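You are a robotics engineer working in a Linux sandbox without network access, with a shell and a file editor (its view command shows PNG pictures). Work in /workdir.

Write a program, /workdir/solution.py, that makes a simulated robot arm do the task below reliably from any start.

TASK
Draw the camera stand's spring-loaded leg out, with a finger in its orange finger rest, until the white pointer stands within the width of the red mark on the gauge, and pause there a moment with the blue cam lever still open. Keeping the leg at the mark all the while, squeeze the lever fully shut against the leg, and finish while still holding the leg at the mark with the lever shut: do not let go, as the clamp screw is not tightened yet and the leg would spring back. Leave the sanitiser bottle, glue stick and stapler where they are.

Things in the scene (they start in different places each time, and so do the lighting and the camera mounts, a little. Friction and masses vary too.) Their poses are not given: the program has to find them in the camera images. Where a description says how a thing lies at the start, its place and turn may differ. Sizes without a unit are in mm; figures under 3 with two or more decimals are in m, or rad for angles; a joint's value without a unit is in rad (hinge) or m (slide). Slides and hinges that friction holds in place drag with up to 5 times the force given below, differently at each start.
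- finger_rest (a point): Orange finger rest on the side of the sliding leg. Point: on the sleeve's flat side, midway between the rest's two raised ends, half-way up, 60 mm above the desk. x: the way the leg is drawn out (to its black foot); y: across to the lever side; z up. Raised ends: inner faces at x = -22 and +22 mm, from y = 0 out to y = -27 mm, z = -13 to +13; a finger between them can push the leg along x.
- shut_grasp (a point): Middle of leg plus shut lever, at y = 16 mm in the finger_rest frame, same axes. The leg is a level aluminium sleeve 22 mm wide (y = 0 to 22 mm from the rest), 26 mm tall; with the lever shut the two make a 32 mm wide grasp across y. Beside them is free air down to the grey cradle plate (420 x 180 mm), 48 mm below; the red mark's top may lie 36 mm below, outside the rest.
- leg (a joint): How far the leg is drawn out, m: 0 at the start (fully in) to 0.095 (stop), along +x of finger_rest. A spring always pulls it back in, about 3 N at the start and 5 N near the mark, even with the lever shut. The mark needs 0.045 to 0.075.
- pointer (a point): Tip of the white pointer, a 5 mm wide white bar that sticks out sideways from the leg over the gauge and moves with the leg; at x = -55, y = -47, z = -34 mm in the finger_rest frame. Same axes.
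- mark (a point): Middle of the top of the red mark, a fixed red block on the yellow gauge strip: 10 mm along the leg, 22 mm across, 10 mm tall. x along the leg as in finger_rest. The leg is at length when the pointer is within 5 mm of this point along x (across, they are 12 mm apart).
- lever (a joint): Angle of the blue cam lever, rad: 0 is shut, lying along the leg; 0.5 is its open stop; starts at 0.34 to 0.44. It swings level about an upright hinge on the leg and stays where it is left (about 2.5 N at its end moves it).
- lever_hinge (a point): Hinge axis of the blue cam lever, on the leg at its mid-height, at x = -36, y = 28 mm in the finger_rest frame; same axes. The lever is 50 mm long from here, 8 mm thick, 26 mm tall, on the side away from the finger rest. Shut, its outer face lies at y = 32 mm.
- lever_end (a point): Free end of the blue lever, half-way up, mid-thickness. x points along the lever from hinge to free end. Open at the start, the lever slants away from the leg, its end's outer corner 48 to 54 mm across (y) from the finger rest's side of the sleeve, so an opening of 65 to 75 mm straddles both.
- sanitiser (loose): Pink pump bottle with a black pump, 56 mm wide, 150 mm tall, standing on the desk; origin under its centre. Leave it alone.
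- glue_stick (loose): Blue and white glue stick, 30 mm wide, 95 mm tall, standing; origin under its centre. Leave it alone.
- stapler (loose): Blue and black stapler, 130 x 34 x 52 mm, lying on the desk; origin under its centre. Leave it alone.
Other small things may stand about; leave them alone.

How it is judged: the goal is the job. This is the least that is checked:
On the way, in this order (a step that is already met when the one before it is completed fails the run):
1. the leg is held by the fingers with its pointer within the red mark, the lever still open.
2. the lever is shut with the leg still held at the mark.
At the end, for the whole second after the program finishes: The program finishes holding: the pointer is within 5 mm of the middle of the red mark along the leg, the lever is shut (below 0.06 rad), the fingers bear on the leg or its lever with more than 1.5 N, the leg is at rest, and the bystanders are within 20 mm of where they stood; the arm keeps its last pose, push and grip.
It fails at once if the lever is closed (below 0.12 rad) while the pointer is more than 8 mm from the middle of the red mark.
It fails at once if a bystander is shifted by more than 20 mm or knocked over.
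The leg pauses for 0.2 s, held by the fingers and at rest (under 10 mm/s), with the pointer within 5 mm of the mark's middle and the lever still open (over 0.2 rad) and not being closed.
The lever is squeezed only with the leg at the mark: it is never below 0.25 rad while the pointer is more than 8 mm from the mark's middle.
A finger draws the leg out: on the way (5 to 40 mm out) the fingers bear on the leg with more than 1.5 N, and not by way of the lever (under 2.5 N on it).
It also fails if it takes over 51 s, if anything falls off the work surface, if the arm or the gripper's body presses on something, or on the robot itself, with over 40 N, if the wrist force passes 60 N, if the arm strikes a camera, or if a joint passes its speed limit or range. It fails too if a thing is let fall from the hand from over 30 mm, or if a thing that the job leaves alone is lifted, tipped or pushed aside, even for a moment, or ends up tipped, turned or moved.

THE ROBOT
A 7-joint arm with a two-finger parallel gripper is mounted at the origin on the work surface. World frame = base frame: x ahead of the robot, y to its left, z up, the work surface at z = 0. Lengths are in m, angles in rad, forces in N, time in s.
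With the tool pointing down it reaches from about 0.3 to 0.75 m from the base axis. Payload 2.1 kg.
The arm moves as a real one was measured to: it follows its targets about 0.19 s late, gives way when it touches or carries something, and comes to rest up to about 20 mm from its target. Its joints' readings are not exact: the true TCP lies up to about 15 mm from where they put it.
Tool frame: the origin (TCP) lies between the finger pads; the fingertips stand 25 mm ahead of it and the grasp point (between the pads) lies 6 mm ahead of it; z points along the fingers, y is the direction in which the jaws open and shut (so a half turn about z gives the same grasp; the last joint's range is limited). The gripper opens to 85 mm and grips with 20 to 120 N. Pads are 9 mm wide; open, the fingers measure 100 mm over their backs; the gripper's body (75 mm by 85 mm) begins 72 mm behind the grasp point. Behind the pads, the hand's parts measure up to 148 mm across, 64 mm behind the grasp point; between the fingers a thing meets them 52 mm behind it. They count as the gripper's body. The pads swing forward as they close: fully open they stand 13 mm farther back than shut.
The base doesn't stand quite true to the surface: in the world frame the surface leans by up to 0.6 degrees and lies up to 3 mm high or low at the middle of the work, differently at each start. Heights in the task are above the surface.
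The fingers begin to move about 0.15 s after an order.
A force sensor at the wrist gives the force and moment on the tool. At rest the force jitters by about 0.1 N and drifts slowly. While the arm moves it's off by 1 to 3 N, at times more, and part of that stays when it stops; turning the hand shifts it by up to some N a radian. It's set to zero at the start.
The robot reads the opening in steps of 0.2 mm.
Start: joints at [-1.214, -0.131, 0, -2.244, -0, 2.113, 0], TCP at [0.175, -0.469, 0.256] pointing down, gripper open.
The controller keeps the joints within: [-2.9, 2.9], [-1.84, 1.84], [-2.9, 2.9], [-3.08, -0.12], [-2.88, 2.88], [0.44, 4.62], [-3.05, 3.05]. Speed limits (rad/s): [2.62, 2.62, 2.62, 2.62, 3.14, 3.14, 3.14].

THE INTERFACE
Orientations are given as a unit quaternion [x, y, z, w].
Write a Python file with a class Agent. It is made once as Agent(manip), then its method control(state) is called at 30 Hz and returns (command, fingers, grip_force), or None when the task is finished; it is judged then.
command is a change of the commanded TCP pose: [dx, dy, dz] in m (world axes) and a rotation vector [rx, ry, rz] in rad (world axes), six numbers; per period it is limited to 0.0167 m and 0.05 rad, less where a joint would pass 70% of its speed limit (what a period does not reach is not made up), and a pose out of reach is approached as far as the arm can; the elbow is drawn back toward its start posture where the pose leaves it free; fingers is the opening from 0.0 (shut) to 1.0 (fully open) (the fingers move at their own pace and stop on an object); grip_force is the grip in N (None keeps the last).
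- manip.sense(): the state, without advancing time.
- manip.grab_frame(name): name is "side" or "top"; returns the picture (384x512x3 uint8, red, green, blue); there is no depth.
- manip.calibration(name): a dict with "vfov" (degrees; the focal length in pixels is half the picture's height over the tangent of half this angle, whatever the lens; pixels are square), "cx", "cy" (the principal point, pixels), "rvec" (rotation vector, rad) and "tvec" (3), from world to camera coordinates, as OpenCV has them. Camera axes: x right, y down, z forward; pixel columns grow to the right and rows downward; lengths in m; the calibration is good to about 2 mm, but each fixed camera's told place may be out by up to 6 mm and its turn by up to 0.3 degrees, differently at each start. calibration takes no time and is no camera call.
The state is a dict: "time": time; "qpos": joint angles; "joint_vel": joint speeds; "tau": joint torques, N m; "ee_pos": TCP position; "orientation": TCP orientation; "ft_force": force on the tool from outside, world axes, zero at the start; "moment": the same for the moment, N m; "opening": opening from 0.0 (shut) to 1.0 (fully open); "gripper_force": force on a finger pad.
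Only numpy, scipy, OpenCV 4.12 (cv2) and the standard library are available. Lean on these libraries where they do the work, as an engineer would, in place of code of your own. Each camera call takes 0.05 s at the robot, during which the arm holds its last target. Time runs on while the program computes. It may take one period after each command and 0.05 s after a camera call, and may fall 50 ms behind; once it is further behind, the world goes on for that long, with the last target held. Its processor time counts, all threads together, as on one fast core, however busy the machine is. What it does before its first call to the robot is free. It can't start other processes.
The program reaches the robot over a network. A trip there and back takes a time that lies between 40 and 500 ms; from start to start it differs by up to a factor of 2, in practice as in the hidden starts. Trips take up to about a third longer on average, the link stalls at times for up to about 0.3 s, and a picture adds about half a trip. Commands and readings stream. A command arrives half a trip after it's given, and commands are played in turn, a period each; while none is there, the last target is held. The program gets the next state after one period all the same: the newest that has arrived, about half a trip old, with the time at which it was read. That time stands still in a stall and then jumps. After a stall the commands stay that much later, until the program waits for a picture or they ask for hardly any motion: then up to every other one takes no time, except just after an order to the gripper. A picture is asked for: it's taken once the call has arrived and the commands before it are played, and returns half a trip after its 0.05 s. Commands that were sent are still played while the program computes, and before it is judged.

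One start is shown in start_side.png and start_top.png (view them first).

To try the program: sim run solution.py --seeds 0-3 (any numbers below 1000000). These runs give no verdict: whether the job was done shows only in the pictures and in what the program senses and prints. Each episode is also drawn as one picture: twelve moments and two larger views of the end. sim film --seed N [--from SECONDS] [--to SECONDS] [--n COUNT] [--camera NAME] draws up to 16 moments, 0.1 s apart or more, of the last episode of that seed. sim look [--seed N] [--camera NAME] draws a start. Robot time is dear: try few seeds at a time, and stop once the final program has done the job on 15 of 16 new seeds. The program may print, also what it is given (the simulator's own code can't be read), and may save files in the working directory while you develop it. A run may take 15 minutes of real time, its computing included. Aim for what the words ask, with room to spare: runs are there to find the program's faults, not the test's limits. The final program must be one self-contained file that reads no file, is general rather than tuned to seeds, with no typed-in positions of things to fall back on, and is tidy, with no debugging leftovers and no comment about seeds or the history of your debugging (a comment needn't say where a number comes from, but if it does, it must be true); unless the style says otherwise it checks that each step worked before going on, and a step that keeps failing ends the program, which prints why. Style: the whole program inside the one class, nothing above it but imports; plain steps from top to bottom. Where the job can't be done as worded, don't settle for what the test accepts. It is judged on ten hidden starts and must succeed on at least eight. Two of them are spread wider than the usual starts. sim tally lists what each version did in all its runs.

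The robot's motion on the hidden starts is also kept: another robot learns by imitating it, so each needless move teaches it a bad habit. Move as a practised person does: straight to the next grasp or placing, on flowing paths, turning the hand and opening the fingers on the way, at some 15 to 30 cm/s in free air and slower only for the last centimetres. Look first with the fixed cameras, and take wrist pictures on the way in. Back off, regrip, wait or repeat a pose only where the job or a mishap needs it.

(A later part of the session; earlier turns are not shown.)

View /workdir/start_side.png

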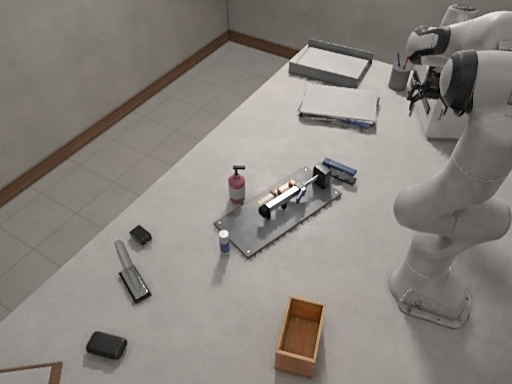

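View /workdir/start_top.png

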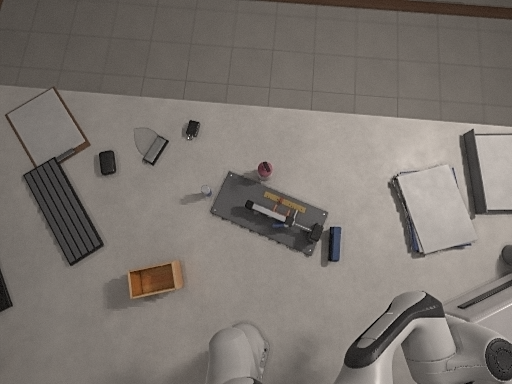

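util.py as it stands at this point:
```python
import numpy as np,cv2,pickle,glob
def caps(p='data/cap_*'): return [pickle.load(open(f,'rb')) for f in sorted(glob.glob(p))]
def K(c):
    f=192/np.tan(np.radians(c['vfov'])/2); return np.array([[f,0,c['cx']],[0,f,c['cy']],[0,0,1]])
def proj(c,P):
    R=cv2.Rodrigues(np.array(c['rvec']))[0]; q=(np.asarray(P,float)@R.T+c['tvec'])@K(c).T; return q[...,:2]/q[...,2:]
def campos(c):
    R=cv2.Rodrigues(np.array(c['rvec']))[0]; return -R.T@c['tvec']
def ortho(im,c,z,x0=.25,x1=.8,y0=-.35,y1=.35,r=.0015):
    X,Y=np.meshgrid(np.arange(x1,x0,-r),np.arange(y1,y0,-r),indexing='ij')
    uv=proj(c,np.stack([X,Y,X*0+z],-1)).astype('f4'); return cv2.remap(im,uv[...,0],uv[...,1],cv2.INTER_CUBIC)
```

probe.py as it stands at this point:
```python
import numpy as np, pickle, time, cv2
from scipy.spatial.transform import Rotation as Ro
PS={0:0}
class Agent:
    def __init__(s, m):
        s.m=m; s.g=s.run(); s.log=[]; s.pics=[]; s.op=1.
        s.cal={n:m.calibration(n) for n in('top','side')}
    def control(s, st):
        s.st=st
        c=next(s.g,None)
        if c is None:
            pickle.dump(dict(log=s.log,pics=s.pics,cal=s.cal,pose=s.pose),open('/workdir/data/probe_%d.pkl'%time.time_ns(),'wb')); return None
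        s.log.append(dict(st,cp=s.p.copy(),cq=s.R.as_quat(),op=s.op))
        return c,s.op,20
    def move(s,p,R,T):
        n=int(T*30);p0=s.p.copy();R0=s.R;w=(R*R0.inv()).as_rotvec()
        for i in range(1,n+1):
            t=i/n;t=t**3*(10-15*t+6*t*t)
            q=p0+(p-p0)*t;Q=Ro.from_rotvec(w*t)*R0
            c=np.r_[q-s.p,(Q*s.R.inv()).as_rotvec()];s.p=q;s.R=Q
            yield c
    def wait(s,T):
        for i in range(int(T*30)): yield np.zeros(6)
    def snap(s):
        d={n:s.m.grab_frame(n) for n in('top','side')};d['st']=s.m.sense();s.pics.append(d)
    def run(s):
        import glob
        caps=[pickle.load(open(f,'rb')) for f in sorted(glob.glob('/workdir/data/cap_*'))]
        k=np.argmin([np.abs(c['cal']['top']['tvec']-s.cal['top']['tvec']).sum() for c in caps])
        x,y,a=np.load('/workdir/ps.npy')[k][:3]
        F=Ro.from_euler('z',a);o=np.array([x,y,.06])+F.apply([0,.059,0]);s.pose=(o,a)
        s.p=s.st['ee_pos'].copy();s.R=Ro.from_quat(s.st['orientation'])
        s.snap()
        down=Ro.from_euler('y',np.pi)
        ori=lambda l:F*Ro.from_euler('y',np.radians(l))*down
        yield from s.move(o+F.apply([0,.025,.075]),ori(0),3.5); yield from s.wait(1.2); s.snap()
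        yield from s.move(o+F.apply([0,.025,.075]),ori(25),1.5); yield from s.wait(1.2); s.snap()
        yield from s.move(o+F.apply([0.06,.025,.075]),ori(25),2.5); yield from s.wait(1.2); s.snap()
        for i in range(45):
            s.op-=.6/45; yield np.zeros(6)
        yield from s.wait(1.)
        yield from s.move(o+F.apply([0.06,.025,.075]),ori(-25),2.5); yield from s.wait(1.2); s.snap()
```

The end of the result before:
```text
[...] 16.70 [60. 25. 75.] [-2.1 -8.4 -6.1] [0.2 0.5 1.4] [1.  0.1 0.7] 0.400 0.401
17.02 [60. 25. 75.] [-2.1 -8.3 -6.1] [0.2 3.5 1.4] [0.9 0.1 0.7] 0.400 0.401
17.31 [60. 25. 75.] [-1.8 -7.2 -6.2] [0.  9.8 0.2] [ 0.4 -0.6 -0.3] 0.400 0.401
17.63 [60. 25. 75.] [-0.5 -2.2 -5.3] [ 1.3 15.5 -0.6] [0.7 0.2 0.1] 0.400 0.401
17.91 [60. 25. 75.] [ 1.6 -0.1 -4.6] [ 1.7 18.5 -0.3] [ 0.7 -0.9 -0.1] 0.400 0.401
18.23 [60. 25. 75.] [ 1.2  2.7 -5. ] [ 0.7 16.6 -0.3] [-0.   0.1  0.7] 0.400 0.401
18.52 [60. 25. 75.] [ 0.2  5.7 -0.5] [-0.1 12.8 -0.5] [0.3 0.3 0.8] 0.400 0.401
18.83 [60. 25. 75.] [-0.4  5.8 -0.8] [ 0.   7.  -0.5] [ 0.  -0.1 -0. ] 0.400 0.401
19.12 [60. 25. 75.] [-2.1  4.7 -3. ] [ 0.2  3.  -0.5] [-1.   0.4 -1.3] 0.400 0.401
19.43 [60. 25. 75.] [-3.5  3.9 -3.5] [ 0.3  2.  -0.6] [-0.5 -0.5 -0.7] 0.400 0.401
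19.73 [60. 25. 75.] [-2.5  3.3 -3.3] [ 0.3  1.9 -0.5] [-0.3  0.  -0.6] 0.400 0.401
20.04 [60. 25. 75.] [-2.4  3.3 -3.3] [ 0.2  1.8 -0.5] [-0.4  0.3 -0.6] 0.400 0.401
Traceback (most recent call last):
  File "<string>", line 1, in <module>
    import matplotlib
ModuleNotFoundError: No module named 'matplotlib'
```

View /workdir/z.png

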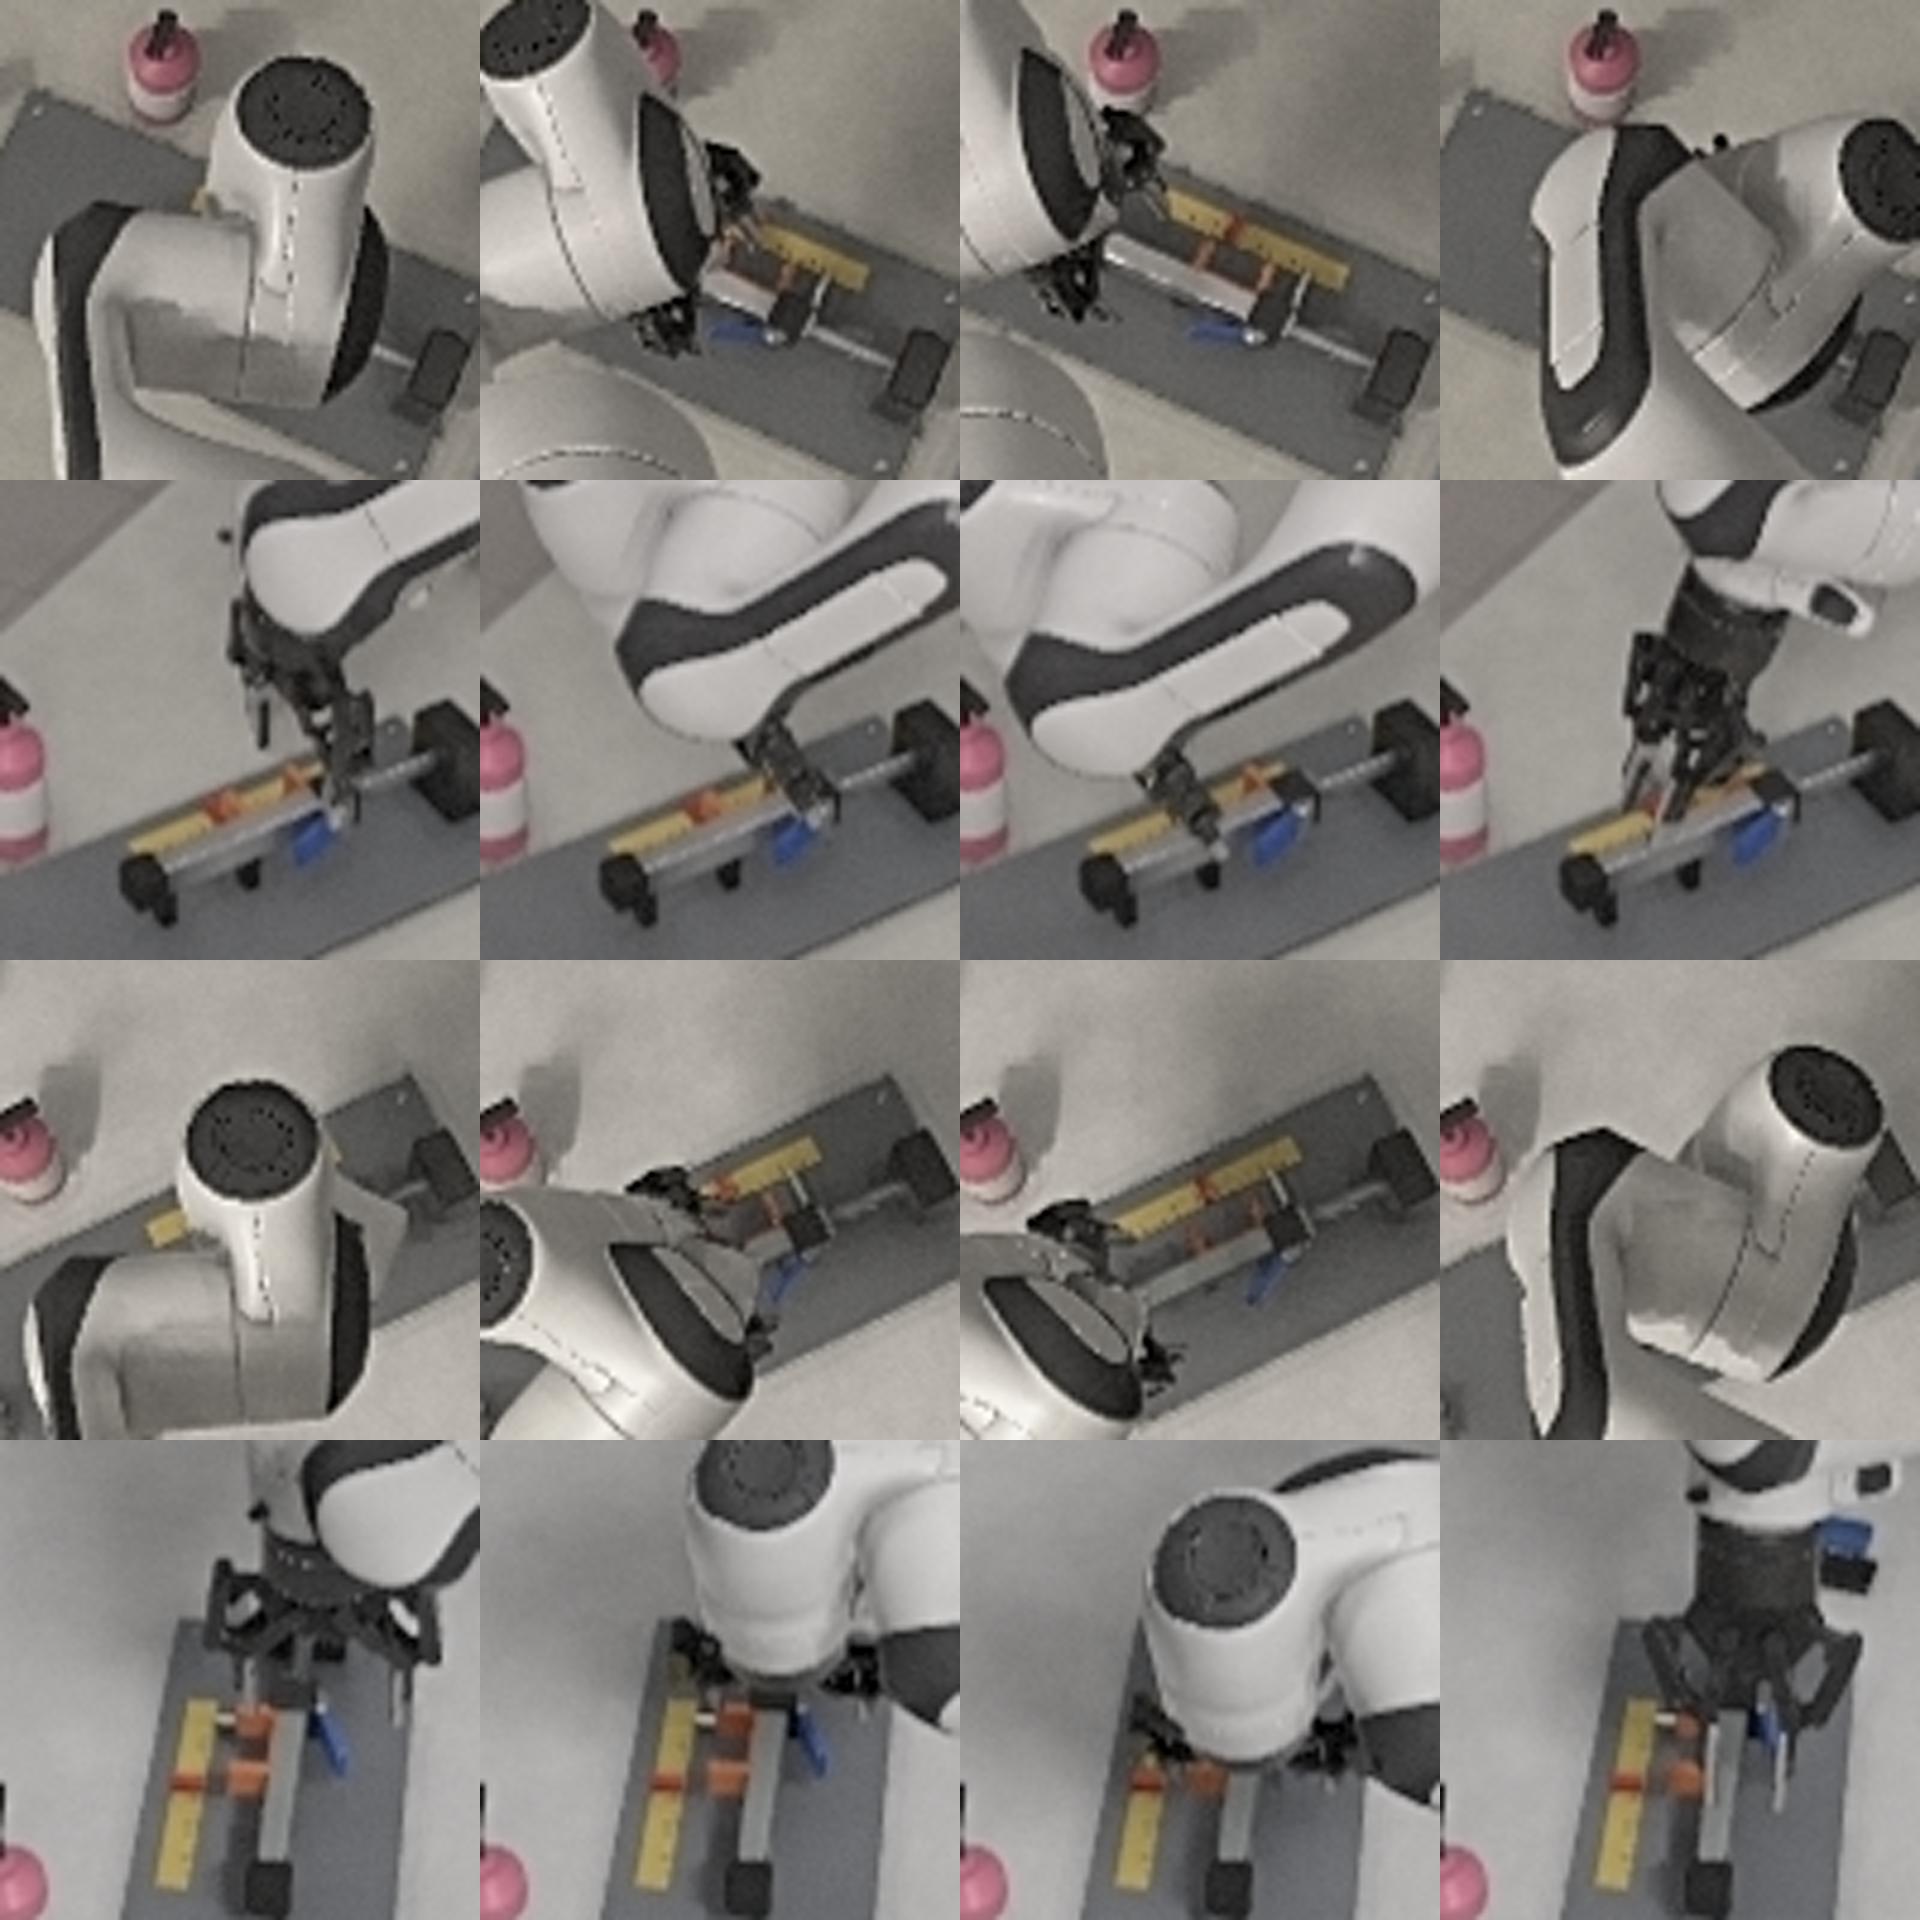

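```bash
cd /workdir; python3 - <<'E'
s=open('probe.py').read()
s=s[:s.index("        down=Ro")].replace("data/probe_","data/close_")+'''        down=Ro.from_euler('z',np.pi/2)*Ro.from_euler('y',np.pi)
        yield from s.move(np.array([.45,-.05,.55]),down,2.5)
        R=Ro.from_euler('y',-np.pi/2)*down
        P=np.array([.46,0,.92])
        yield from s.move(P,R,3); yield from s.wait(1.2); s.snap()
        yield from s.move(P,Ro.from_euler('x',np.pi/2)*R,2.5); yield from s.wait(1.2); s.snap()
        s.op=.4; yield from s.wait(1.2); s.snap()
        yield from s.move(P,R,2.5); yield from s.wait(1.2); s.snap()
'''
open('probe2.py','w').write(s)
E
sim run probe2.py --seeds 1; python3 -c "
from util import *
from scipy.spatial.transform import Rotation as Ro
d=caps('data/close*')[-1];o=[]
for p in d['pics'][1:]:
  st=p['st'];R=Ro.from_quat(st['orientation']);print(st['ee_pos'],R.as_matrix().round(2))
  M=R.as_matrix();h=M[:,0] if abs(M[2,0])<abs(M[2,1]) else M[:,1]
  A,B=np.meshgrid(np.arange(-.09,.09,.0002),np.arange(.06,-.12,-.0002))
  uv=proj(d['cal']['top'],st['ee_pos']+A[...,None]*h+B[...,None]*M[:,2]).astype('f4')
  im=cv2.remap(p['top'],uv[...,0],uv[...,1],cv2.INTER_CUBIC);im=(255*(im/255)**.6).astype('u1')
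  for k in range(0,900,50): im[k,::10]=(255,0,0);im[::10,k]=(255,0,0)
  o.append(im)
cv2.imwrite('z.png',np.vstack([np.hstack(o[:2]),np.hstack(o[2:])])[...,::-1])"
```

View /workdir/z.png

```text
seed 1: ran (20.28 s)
  peaks (forces smoothed over 0.04 s; joint_speed as a share of its limit): {'wrist_N': 1.2, 'joint_speed': 0.31}
seed 1 drawn, picture: /workdir/pics/film_11_1.png
1 run
[4.58986943e-01 5.50972861e-04 9.18600478e-01] [[-0.   -0.02  1.  ]
 [-1.   -0.02 -0.  ]
 [ 0.02 -1.   -0.02]]
[4.63071569e-01 1.52034859e-04 9.16515143e-01] [[-0.01 -0.    1.  ]
 [-0.02  1.    0.  ]
 [-1.   -0.02 -0.01]]
[4.62189977e-01 3.29034261e-04 9.17070849e-01] [[-0.01 -0.    1.  ]
 [-0.02  1.    0.  ]
 [-1.   -0.02 -0.01]]
[ 4.59320846e-01 -4.90464124e-04  9.18489536e-01] [[-0.   -0.02  1.  ]
 [-1.    0.   -0.  ]
 [-0.   -1.   -0.02]]
```

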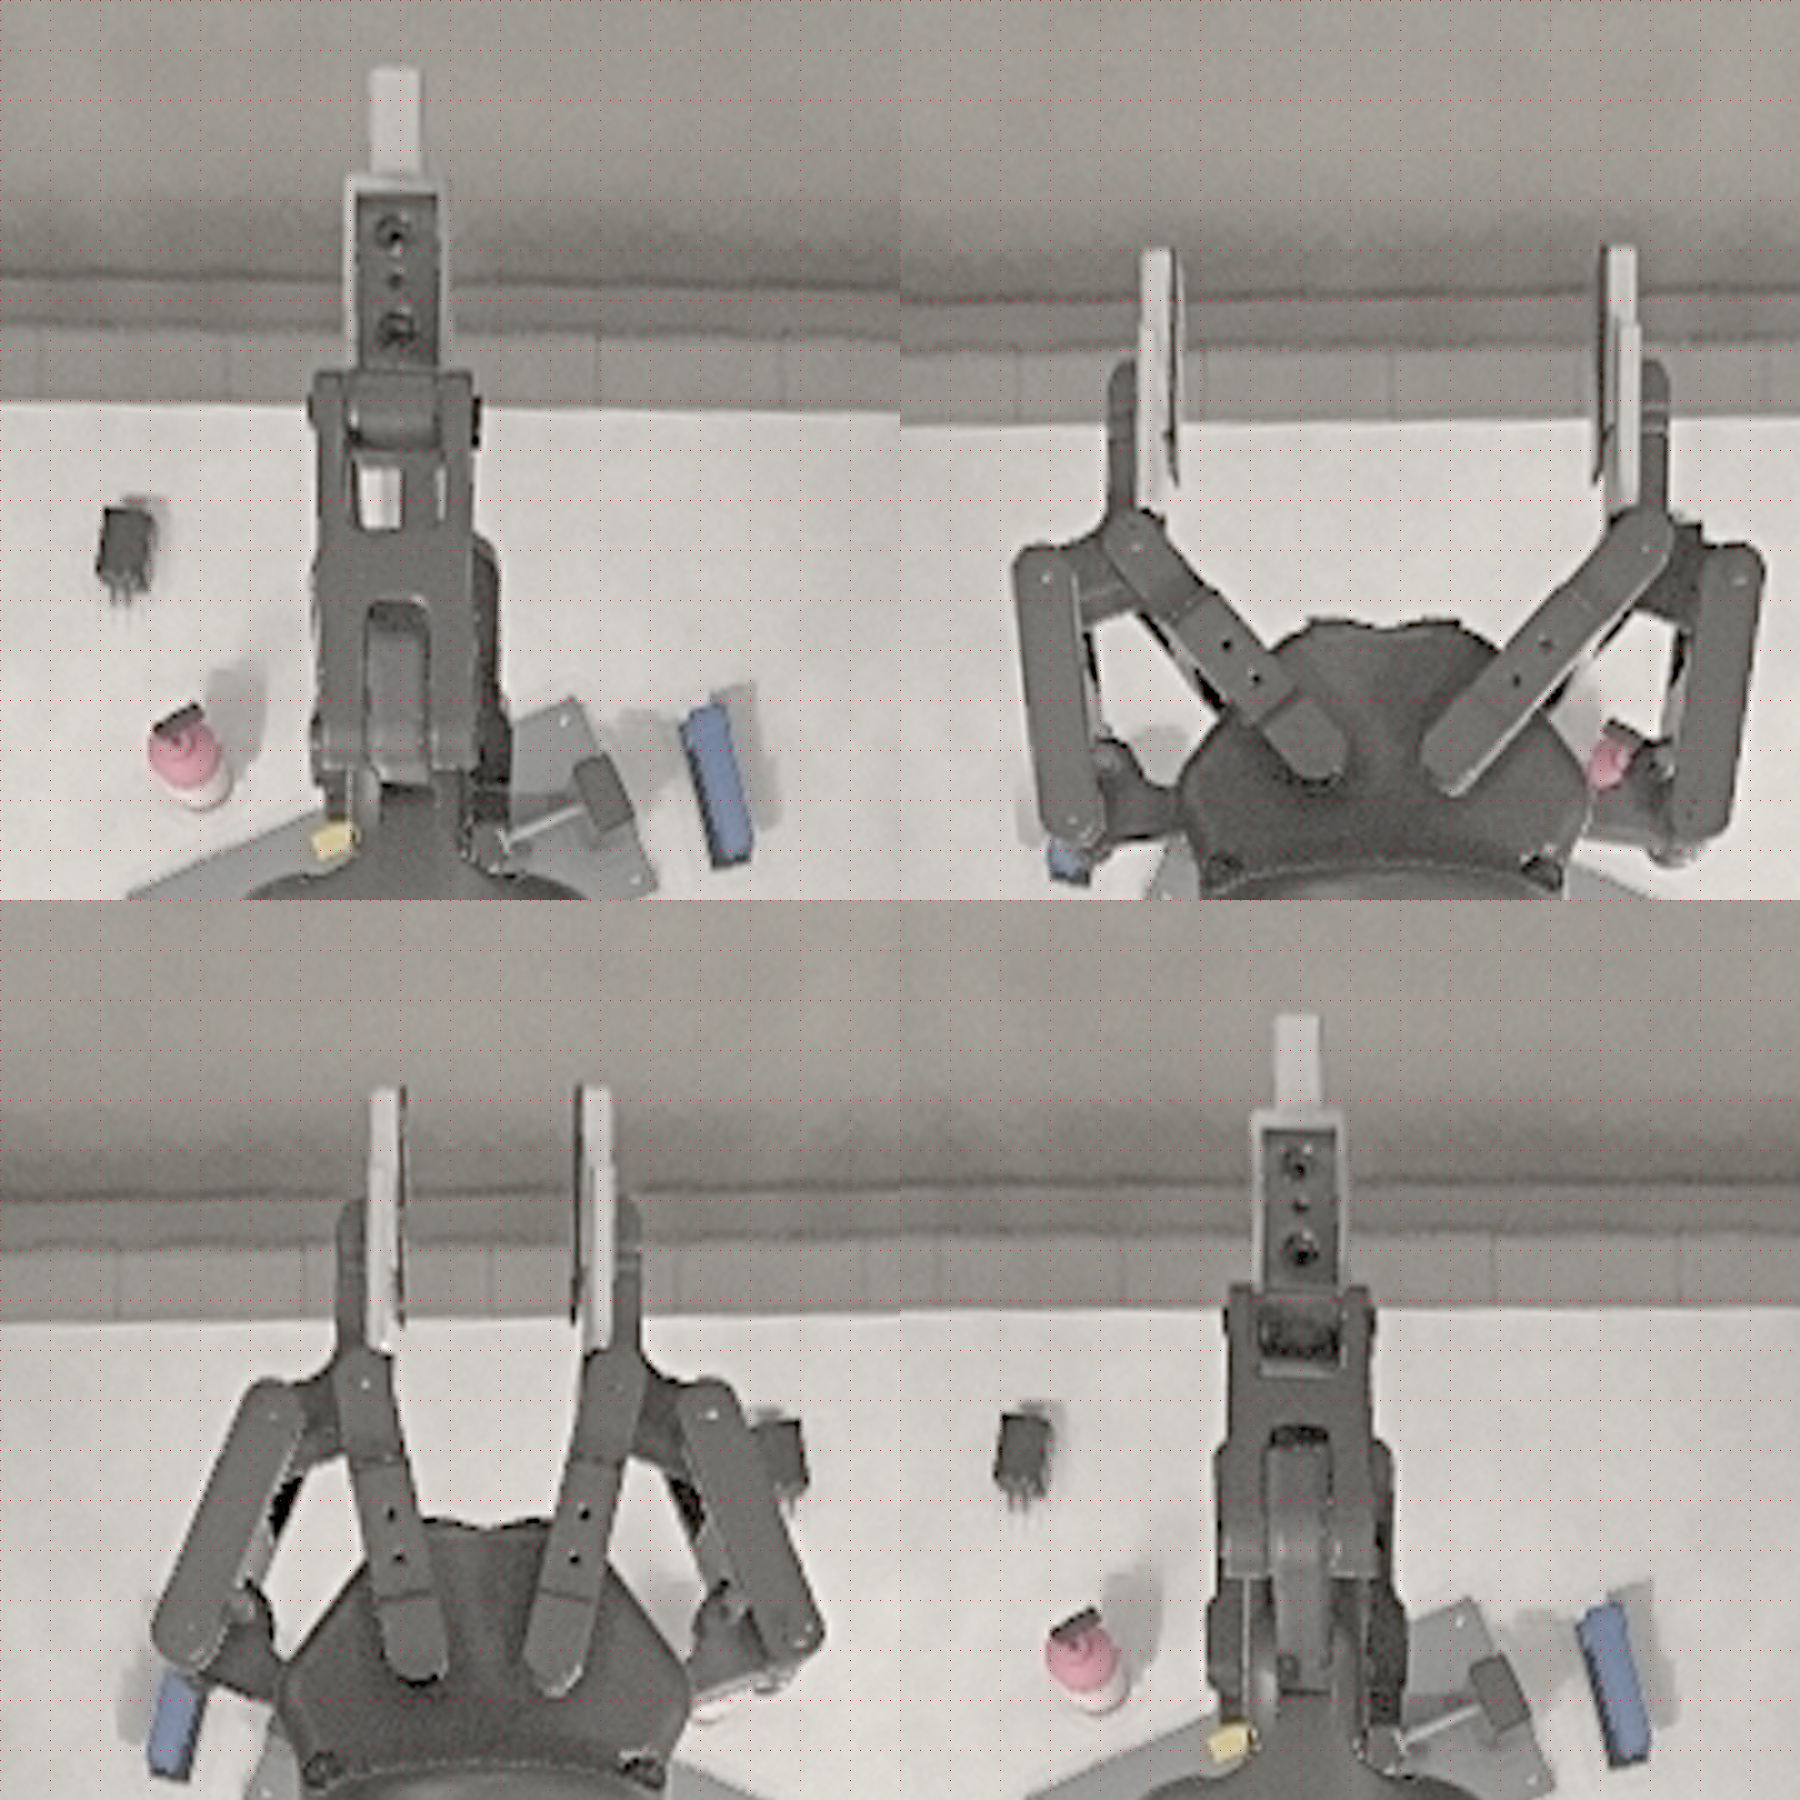

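```bash
cd /workdir; cat > solution.py <<'E'
from collections import deque

import cv2
import numpy as np
from scipy.interpolate import BPoly
from scipy.ndimage import gaussian_filter1d
from scipy.optimize import least_squares
from scipy.spatial.transform import Rotation
from scipy.special import erf


class Agent:
    """Draws the stand's leg out to the red mark and squeezes its lever shut.

    Positions are in the stand frame: the finger_rest frame with the leg fully in.
    The hand leans toward the leg's foot. The finger in the rest then pushes on the
    rest's front end while the other finger's tip reaches back over the short lever,
    and the top camera can see the pointer behind the wrist.
    """

    DT = 1 / 30

    # The stand (m).
    REST_HEIGHT = 0.060
    GAUGE = np.array([0.0, -0.059, -0.046])
    GAUGE_HALF = (0.085, 0.012)
    POINTER_X = -0.055
    REAR_END_X = -0.026
    SHUT_WIDTH = 0.032

    # The hand.
    STROKE = 0.085
    LEAN = np.radians(25)
    ENTRY = np.array([-0.004, 0.027, 0.0])  # TCP with the open jaws astride leg and lever
    PUSH_X = 0.007                          # TCP x at which the finger meets the front end
    DRAW_WIDTH = 0.068
    DRAW_GAP = 0.004                        # between finger and sleeve while drawing
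    GRIP = 45.0

    class Failure(Exception):
        """A step could not be done."""

    def __init__(self, manip):
        self.manip = manip
        self.camera = manip.calibration("top")
        self.steps = self.job()

    def control(self, state):
        self.state = state
        try:
            return next(self.steps, None)
        except self.Failure as why:
            print(f"Stopped: {why}")
            return None

    # ------------------------------------------------------------------ the job

    def job(self):
        self.find_stand()
        self.take_over_arm()
        yield from self.reach_into_rest()
        yield from self.find_sleeve()
        yield from self.draw_leg()
        yield from self.pause_at_mark()
        yield from self.squeeze_lever()
        yield from self.check_hold()

    def find_stand(self):
        for _ in range(3):
            self.look()
            if self.find_gauge():
                self.mark_x = self.find_mark()
                self.travel = self.mark_x - self.POINTER_X
                if 0.038 < self.travel < 0.082:
                    return
        raise self.Failure("the stand's gauge and red mark are not to be seen")

    def reach_into_rest(self):
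        up = np.array([np.sin(self.LEAN), 0.0, np.cos(self.LEAN)])
        above = self.ENTRY + 0.075 * up
        curve = BPoly(np.array([self.ref, above + 0.09 * up, above])[:, None], [0, 1])
        path = np.vstack([curve(np.linspace(0, 1, 200)), self.ENTRY])
        arc = np.r_[0, np.cumsum(np.linalg.norm(np.diff(path, axis=0), axis=1))]
        start = self.turn
        turn = (Rotation.from_euler("y", np.pi + self.LEAN) * start.inv()).as_rotvec()
        done = speed = 0.0
        while done < arc[-1]:
            left = arc[-1] - done
            speed = min(speed + 0.6 * self.DT, 0.28, max(0.04, 2.0 * (left - 0.045)))
            done += speed * self.DT
            self.ref = np.array([np.interp(done, arc, axis) for axis in path.T])
            self.turn = Rotation.from_rotvec(turn * self.ease(done / (arc[-1] - 0.1))) * start
            yield self.step(gain=1.2 if left < 0.08 else 0.0)
            if left > 0.05:
                self.tare()
            elif self.force() @ up > 8:
                raise self.Failure("blocked")

    def find_sleeve(self):
        for _ in range(60):
            self.ref[1] += 0.025 * self.DT
            yield self.step(gain=[1.2, 0, 1.2])
            if self.force()[1] < -4:
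                self.sleeve_y = self.finger()[1]
                return
        raise self.Failure("no sleeve")

    def draw_leg(self):
        y = self.sleeve_y - self.DRAW_GAP + self.DRAW_WIDTH / 2
        goal = np.array([self.PUSH_X + self.travel, y, self.ENTRY[2]])
        yield from self.glide(goal, self.DRAW_WIDTH, 2.5)

    def pause_at_mark(self):
        for _ in range(4):
            yield from self.settle()
            self.look()
            short = self.mark_x - self.find_pointer()
            self.hold = self.push() + short
            print("short", short, self.state["time"])
            if abs(short) < 0.0015:
                return
            goal = self.ref + [self.hold - self.push(self.ref), 0, 0]
            yield from self.glide(goal, self.width, 0.4)

    def squeeze_lever(self):
        goal = np.array([self.ref[0], self.sleeve_y + self.SHUT_WIDTH / 2, self.ref[2]])
        yield from self.glide(goal, self.SHUT_WIDTH - 0.002, 2.0)
        self.width = 0.0
        for _ in range(25):
            yield self.step(gain=[1, 0, 0])

    def check_hold(self):
        for _ in range(2):
            self.look()
            print("final", self.mark_x - self.find_pointer(), self.state["opening"] * self.STROKE, self.state["gripper_force"])
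            for _ in range(15):
                yield self.step(gain=0)

    # ------------------------------------------------------------------ the arm

    def take_over_arm(self):
        self.ref = self.tcp()
        self.turn = self.axes.inv() * Rotation.from_quat(self.state["orientation"])
        self.sent = (self.ref.copy(), self.turn)
        self.trim = np.zeros(3)
        self.trail = deque([self.ref.copy()] * 24, maxlen=24)
        self.width = self.STROKE
        self.zero = np.zeros(3)

    def step(self, gain):
        """One period's command: the reference, plus a trim for the arm's friction and give."""
        self.trail.append(self.ref.copy())
        errors = np.array(self.trail)[:-10] - self.tcp()
        error = errors[np.argmin(np.linalg.norm(errors, axis=1))]
        self.trim = np.clip(self.trim + np.multiply(gain, error) * self.DT, -0.025, 0.025)
        target = self.ref + self.trim
        shift = self.axes.apply(target - self.sent[0])
        twist = self.axes.apply((self.turn * self.sent[1].inv()).as_rotvec())
        self.sent = (target, self.turn)
        return np.r_[shift, twist], self.width / self.STROKE, self.GRIP

    def glide(self, goal, width, seconds):
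        start, start_width = self.ref, self.width
        for share in self.ease(np.linspace(0, 1, round(seconds / self.DT) + 1)[1:]):
            self.ref = start + share * (goal - start)
            self.width = start_width + share * (width - start_width)
            yield self.step(gain=1.0)

    def settle(self):
        for _ in range(90):
            yield self.step(gain=1.0)
            if abs(self.push() - self.push(self.ref)) < 0.001:
                break
        for _ in range(10):
            yield self.step(gain=0.0)

    def tcp(self):
        return self.axes.inv().apply(self.state["ee_pos"] - self.origin)

    def finger(self):
        half = [0, -self.state["opening"] * self.STROKE / 2, 0]
        return self.tcp() + (self.axes.inv() * Rotation.from_quat(self.state["orientation"])).apply(half)

    def push(self, point=None):
        point = self.tcp() if point is None else point
        return point[0] - point[2] * np.tan(self.LEAN)

    def force(self):
        return self.axes.inv().apply(self.state["ft_force"]) - self.zero

    def tare(self):
        self.zero = self.zero + 0.15 * self.force()

    @staticmethod
    def ease(t):
        t = np.clip(t, 0, 1)
        return t * t * (3 - 2 * t)

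    # ------------------------------------------------------------------ the camera

    def look(self):
        self.image = self.manip.grab_frame("top").astype(np.float32)
        self.state = self.manip.sense()

    def place_stand(self, x, y, heading):
        """Sets the stand frame from the world position of the gauge's middle."""
        self.axes = Rotation.from_euler("z", heading)
        self.origin = np.array([x, y, self.REST_HEIGHT]) - self.axes.apply(self.GAUGE * [1, 1, 0])

    def sample(self, xs, ys, z):
        """Red, green and blue on a level grid in the stand frame; rows are ys."""
        cam = self.camera
        grid = np.stack(np.broadcast_arrays(xs[None], ys[:, None], z), axis=-1)
        world = self.axes.apply(grid.reshape(-1, 3)) + self.origin
        seen = Rotation.from_rotvec(cam["rvec"]).apply(world) + cam["tvec"]
        focal = len(self.image) / 2 / np.tan(np.radians(cam["vfov"]) / 2)
        pixels = focal * seen[:, :2] / seen[:, 2:] + [cam["cx"], cam["cy"]]
        pixels = pixels.reshape(len(ys), len(xs), 2).astype(np.float32)
        return cv2.split(cv2.remap(self.image, pixels, None, cv2.INTER_CUBIC))

    def find_gauge(self):
        """Places the stand frame on the yellow strip that has the blue lever beside it."""
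        cell = 0.004
        xs, ys = np.arange(0.2, 0.92, cell), np.arange(-0.5, 0.5, cell)
        self.place_stand(0, 0, 0)
        red, green, blue = self.sample(xs, ys + self.GAUGE[1], self.GAUGE[2])
        yellow = np.clip((red - blue) / (red + green + blue + 30), -0.05, 0.2)
        dx, dy = np.meshgrid(*[np.arange(-28, 29) * cell] * 2)
        found = []
        for angle in np.radians(np.arange(0, 180, 5)):
            along = dx * np.cos(angle) + dy * np.sin(angle)
            across = dy * np.cos(angle) - dx * np.sin(angle)
            strip = self.strip(along, across, 0.0)
            rim = self.strip(along, across, 0.016) - strip
            match = cv2.filter2D(yellow, -1, strip / strip.sum() - rim / rim.sum())
            _, score, _, (col, row) = cv2.minMaxLoc(match)
            for heading in (angle, angle + np.pi):
                self.place_stand(xs[col], ys[row], heading)
                if self.blueness(0.0, 0.3) > 0.04:
                    found.append((score, xs[col], ys[row], heading))
        if not found or max(found)[0] < 0.05:
            return False

        self.place_stand(*max(found)[1:])
        xs, ys = np.arange(-0.1, 0.1, 0.001), np.arange(-0.02, 0.02, 0.001)
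        red, green, blue = self.sample(xs, ys + self.GAUGE[1], self.GAUGE[2])
        yellow = (red - blue) / (red + green + blue + 150)

        def misfit(p):
            along, across = xs[None] - p[0], ys[:, None] - p[1]
            model = self.strip(along + p[2] * across, across - p[2] * along, 0.0)
            return (p[3] * model + p[4] - yellow).ravel()

        p = least_squares(misfit, [0, 0, 0, yellow.max(), 0], x_scale="jac").x
        middle = self.origin + self.axes.apply(self.GAUGE + [p[0], p[1], 0])
        self.place_stand(middle[0], middle[1], max(found)[3] + p[2])
        return True

    def strip(self, along, across, margin):
        """The gauge's outline, grown by a margin and blurred as the camera blurs it."""
        length, width = np.add(self.GAUGE_HALF, margin)
        return (1 + erf((length - abs(along)) / 0.004)) * (1 + erf((width - abs(across)) / 0.004)) / 4

    def blueness(self, leg, angle):
        red, green, blue = self.sample(leg + np.arange(-0.015, 0.011, 0.002), np.arange(0.034, 0.048, 0.002), 0.006)
        return np.mean((blue - red) / (red + green + blue + 30))

    @staticmethod
    def ridge(xs, profile, width):
        """Place and strength of the clearest bright band of about this width."""
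        sigma = width / 2 / (xs[1] - xs[0])
        response = gaussian_filter1d(profile, sigma * 0.7) - gaussian_filter1d(profile, sigma * 2)
        best = np.argmax(response)
        return xs[best], response[best]

    def find_mark(self):
        xs = np.arange(-0.035, 0.045, 0.0002)
        red, green, _ = self.sample(xs, np.arange(-0.067, -0.051, 0.001), -0.038)
        redness = red - green * np.median(red / (green + 1))
        return self.ridge(xs, redness.mean(axis=0), 0.010)[0]

    def find_pointer(self):
        leg = self.push() - self.PUSH_X
        xs = leg + np.arange(-0.025, 0.025, 0.0002)
        red, _, blue = self.sample(xs + self.REAR_END_X, np.arange(-0.020, -0.004, 0.001), 0.005)
        return self.ridge(xs, (red - blue).mean(axis=0), 0.008)[0] + self.POINTER_X
E
cat > devtail.py <<'E'

import pickle, time
_A = Agent
class Agent(_A):
    def __init__(s, m):
        super().__init__(m); s.log=[]; s.pics=[]; s.cal={n:m.calibration(n) for n in('top','side')}
    def look(s):
        super().look(); s.pics.append(dict(top=s.image.astype('u1'),st=s.state,k=len(s.log)))
    def control(s, st):
        c=super().control(st)
        if c is None:
            side=s.manip.grab_frame('side'); top=s.manip.grab_frame('top')
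            pickle.dump(dict(log=s.log,pics=s.pics,cal=s.cal,side=side,top=top,end=s.manip.sense(),pose=(s.origin,s.axes.as_rotvec()[2]),v={k:v for k,v in vars(s).items() if isinstance(v,float)}),open('/workdir/data/run_%d.pkl'%time.time_ns(),'wb'))
            return None
        g=s.steps.gi_yieldfrom
        s.log.append(dict(s.state,ref=s.ref.copy(),trim=s.trim.copy(),tcp=s.tcp(),f=s.force(),w=s.width,ph=g.gi_code.co_name if g else '',q=(s.axes*s.turn).as_quat()))
        return c
E
cat > a3.py <<'E'
from util import *
import time
from solution import Agent
ps=np.load('ps.npy')
class M:
    def __init__(s,d): s.d=d
    def calibration(s,n): return s.d['cal'][n]
    def grab_frame(s,n): return s.d[n]
    def sense(s): return None
for d,p in zip(caps(),ps):
    a=Agent(M(d));t=time.process_time();a.find_stand();t=time.process_time()-t
    xs=np.arange(-.02,.02,.0002);o=[]
    for x0 in(-.026,.026):
        r,g,b=a.sample(xs+x0,np.arange(-.02,-.004,.001),.005);o+=a.ridge(xs,(r-b).mean(0),.008)
    r,g,b=a.sample(xs-.055,np.arange(-.044,-.024,.001),-.033);o+=a.ridge(xs,b.mean(0),.005)
    print('%.2f'%t,a.origin.round(4),round(a.axes.as_rotvec()[2]-p[2],4),'travel %.1f blue %.3f'%(a.travel*1e3,a.blueness(0,0)),(np.array(o)*[1e3,1,1e3,1,1e3,1]).round(1))
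E
python3 a3.py
```

```text
0.18 [0.5007 0.0144 0.06  ] -0.0009 travel 62.2 blue 0.077 [ 0.6  6.5  0.2  7.  -0.  32.3]
0.18 [0.5191 0.0312 0.06  ] -0.0047 travel 53.8 blue 0.083 [ 0.2  8.2 -1.4  9.6 -0.  23.1]
0.18 [ 0.6338 -0.0864  0.06  ] -0.0012 travel 47.6 blue 0.084 [ 1.6  7.2 -0.   7.9 -0.2 35.2]
0.19 [ 0.593  -0.1223  0.06  ] -0.0024 travel 69.0 blue 0.092 [-0.2  6.4 -0.4  8.6 -0.6 40.2]
0.19 [0.6225 0.1435 0.06  ] 0.0012 travel 45.2 blue 0.094 [ 0.6  5.9 -1.   7.4 -0.4 23.1]
0.18 [ 0.5792 -0.032   0.06  ] 0.0022 travel 64.4 blue 0.089 [ 2.   4.2  0.8  6.2  0.8 24.4]
0.17 [ 0.626  -0.0665  0.06  ] 0.0012 travel 74.6 blue 0.060 [-0.   3.8 -0.2  5.3 -0.8 16. ]
0.18 [0.4539 0.0813 0.06  ] 0.0016 travel 53.0 blue 0.090 [ 0.4  6.7 -0.2  8.3 -0.2 44.5]
```

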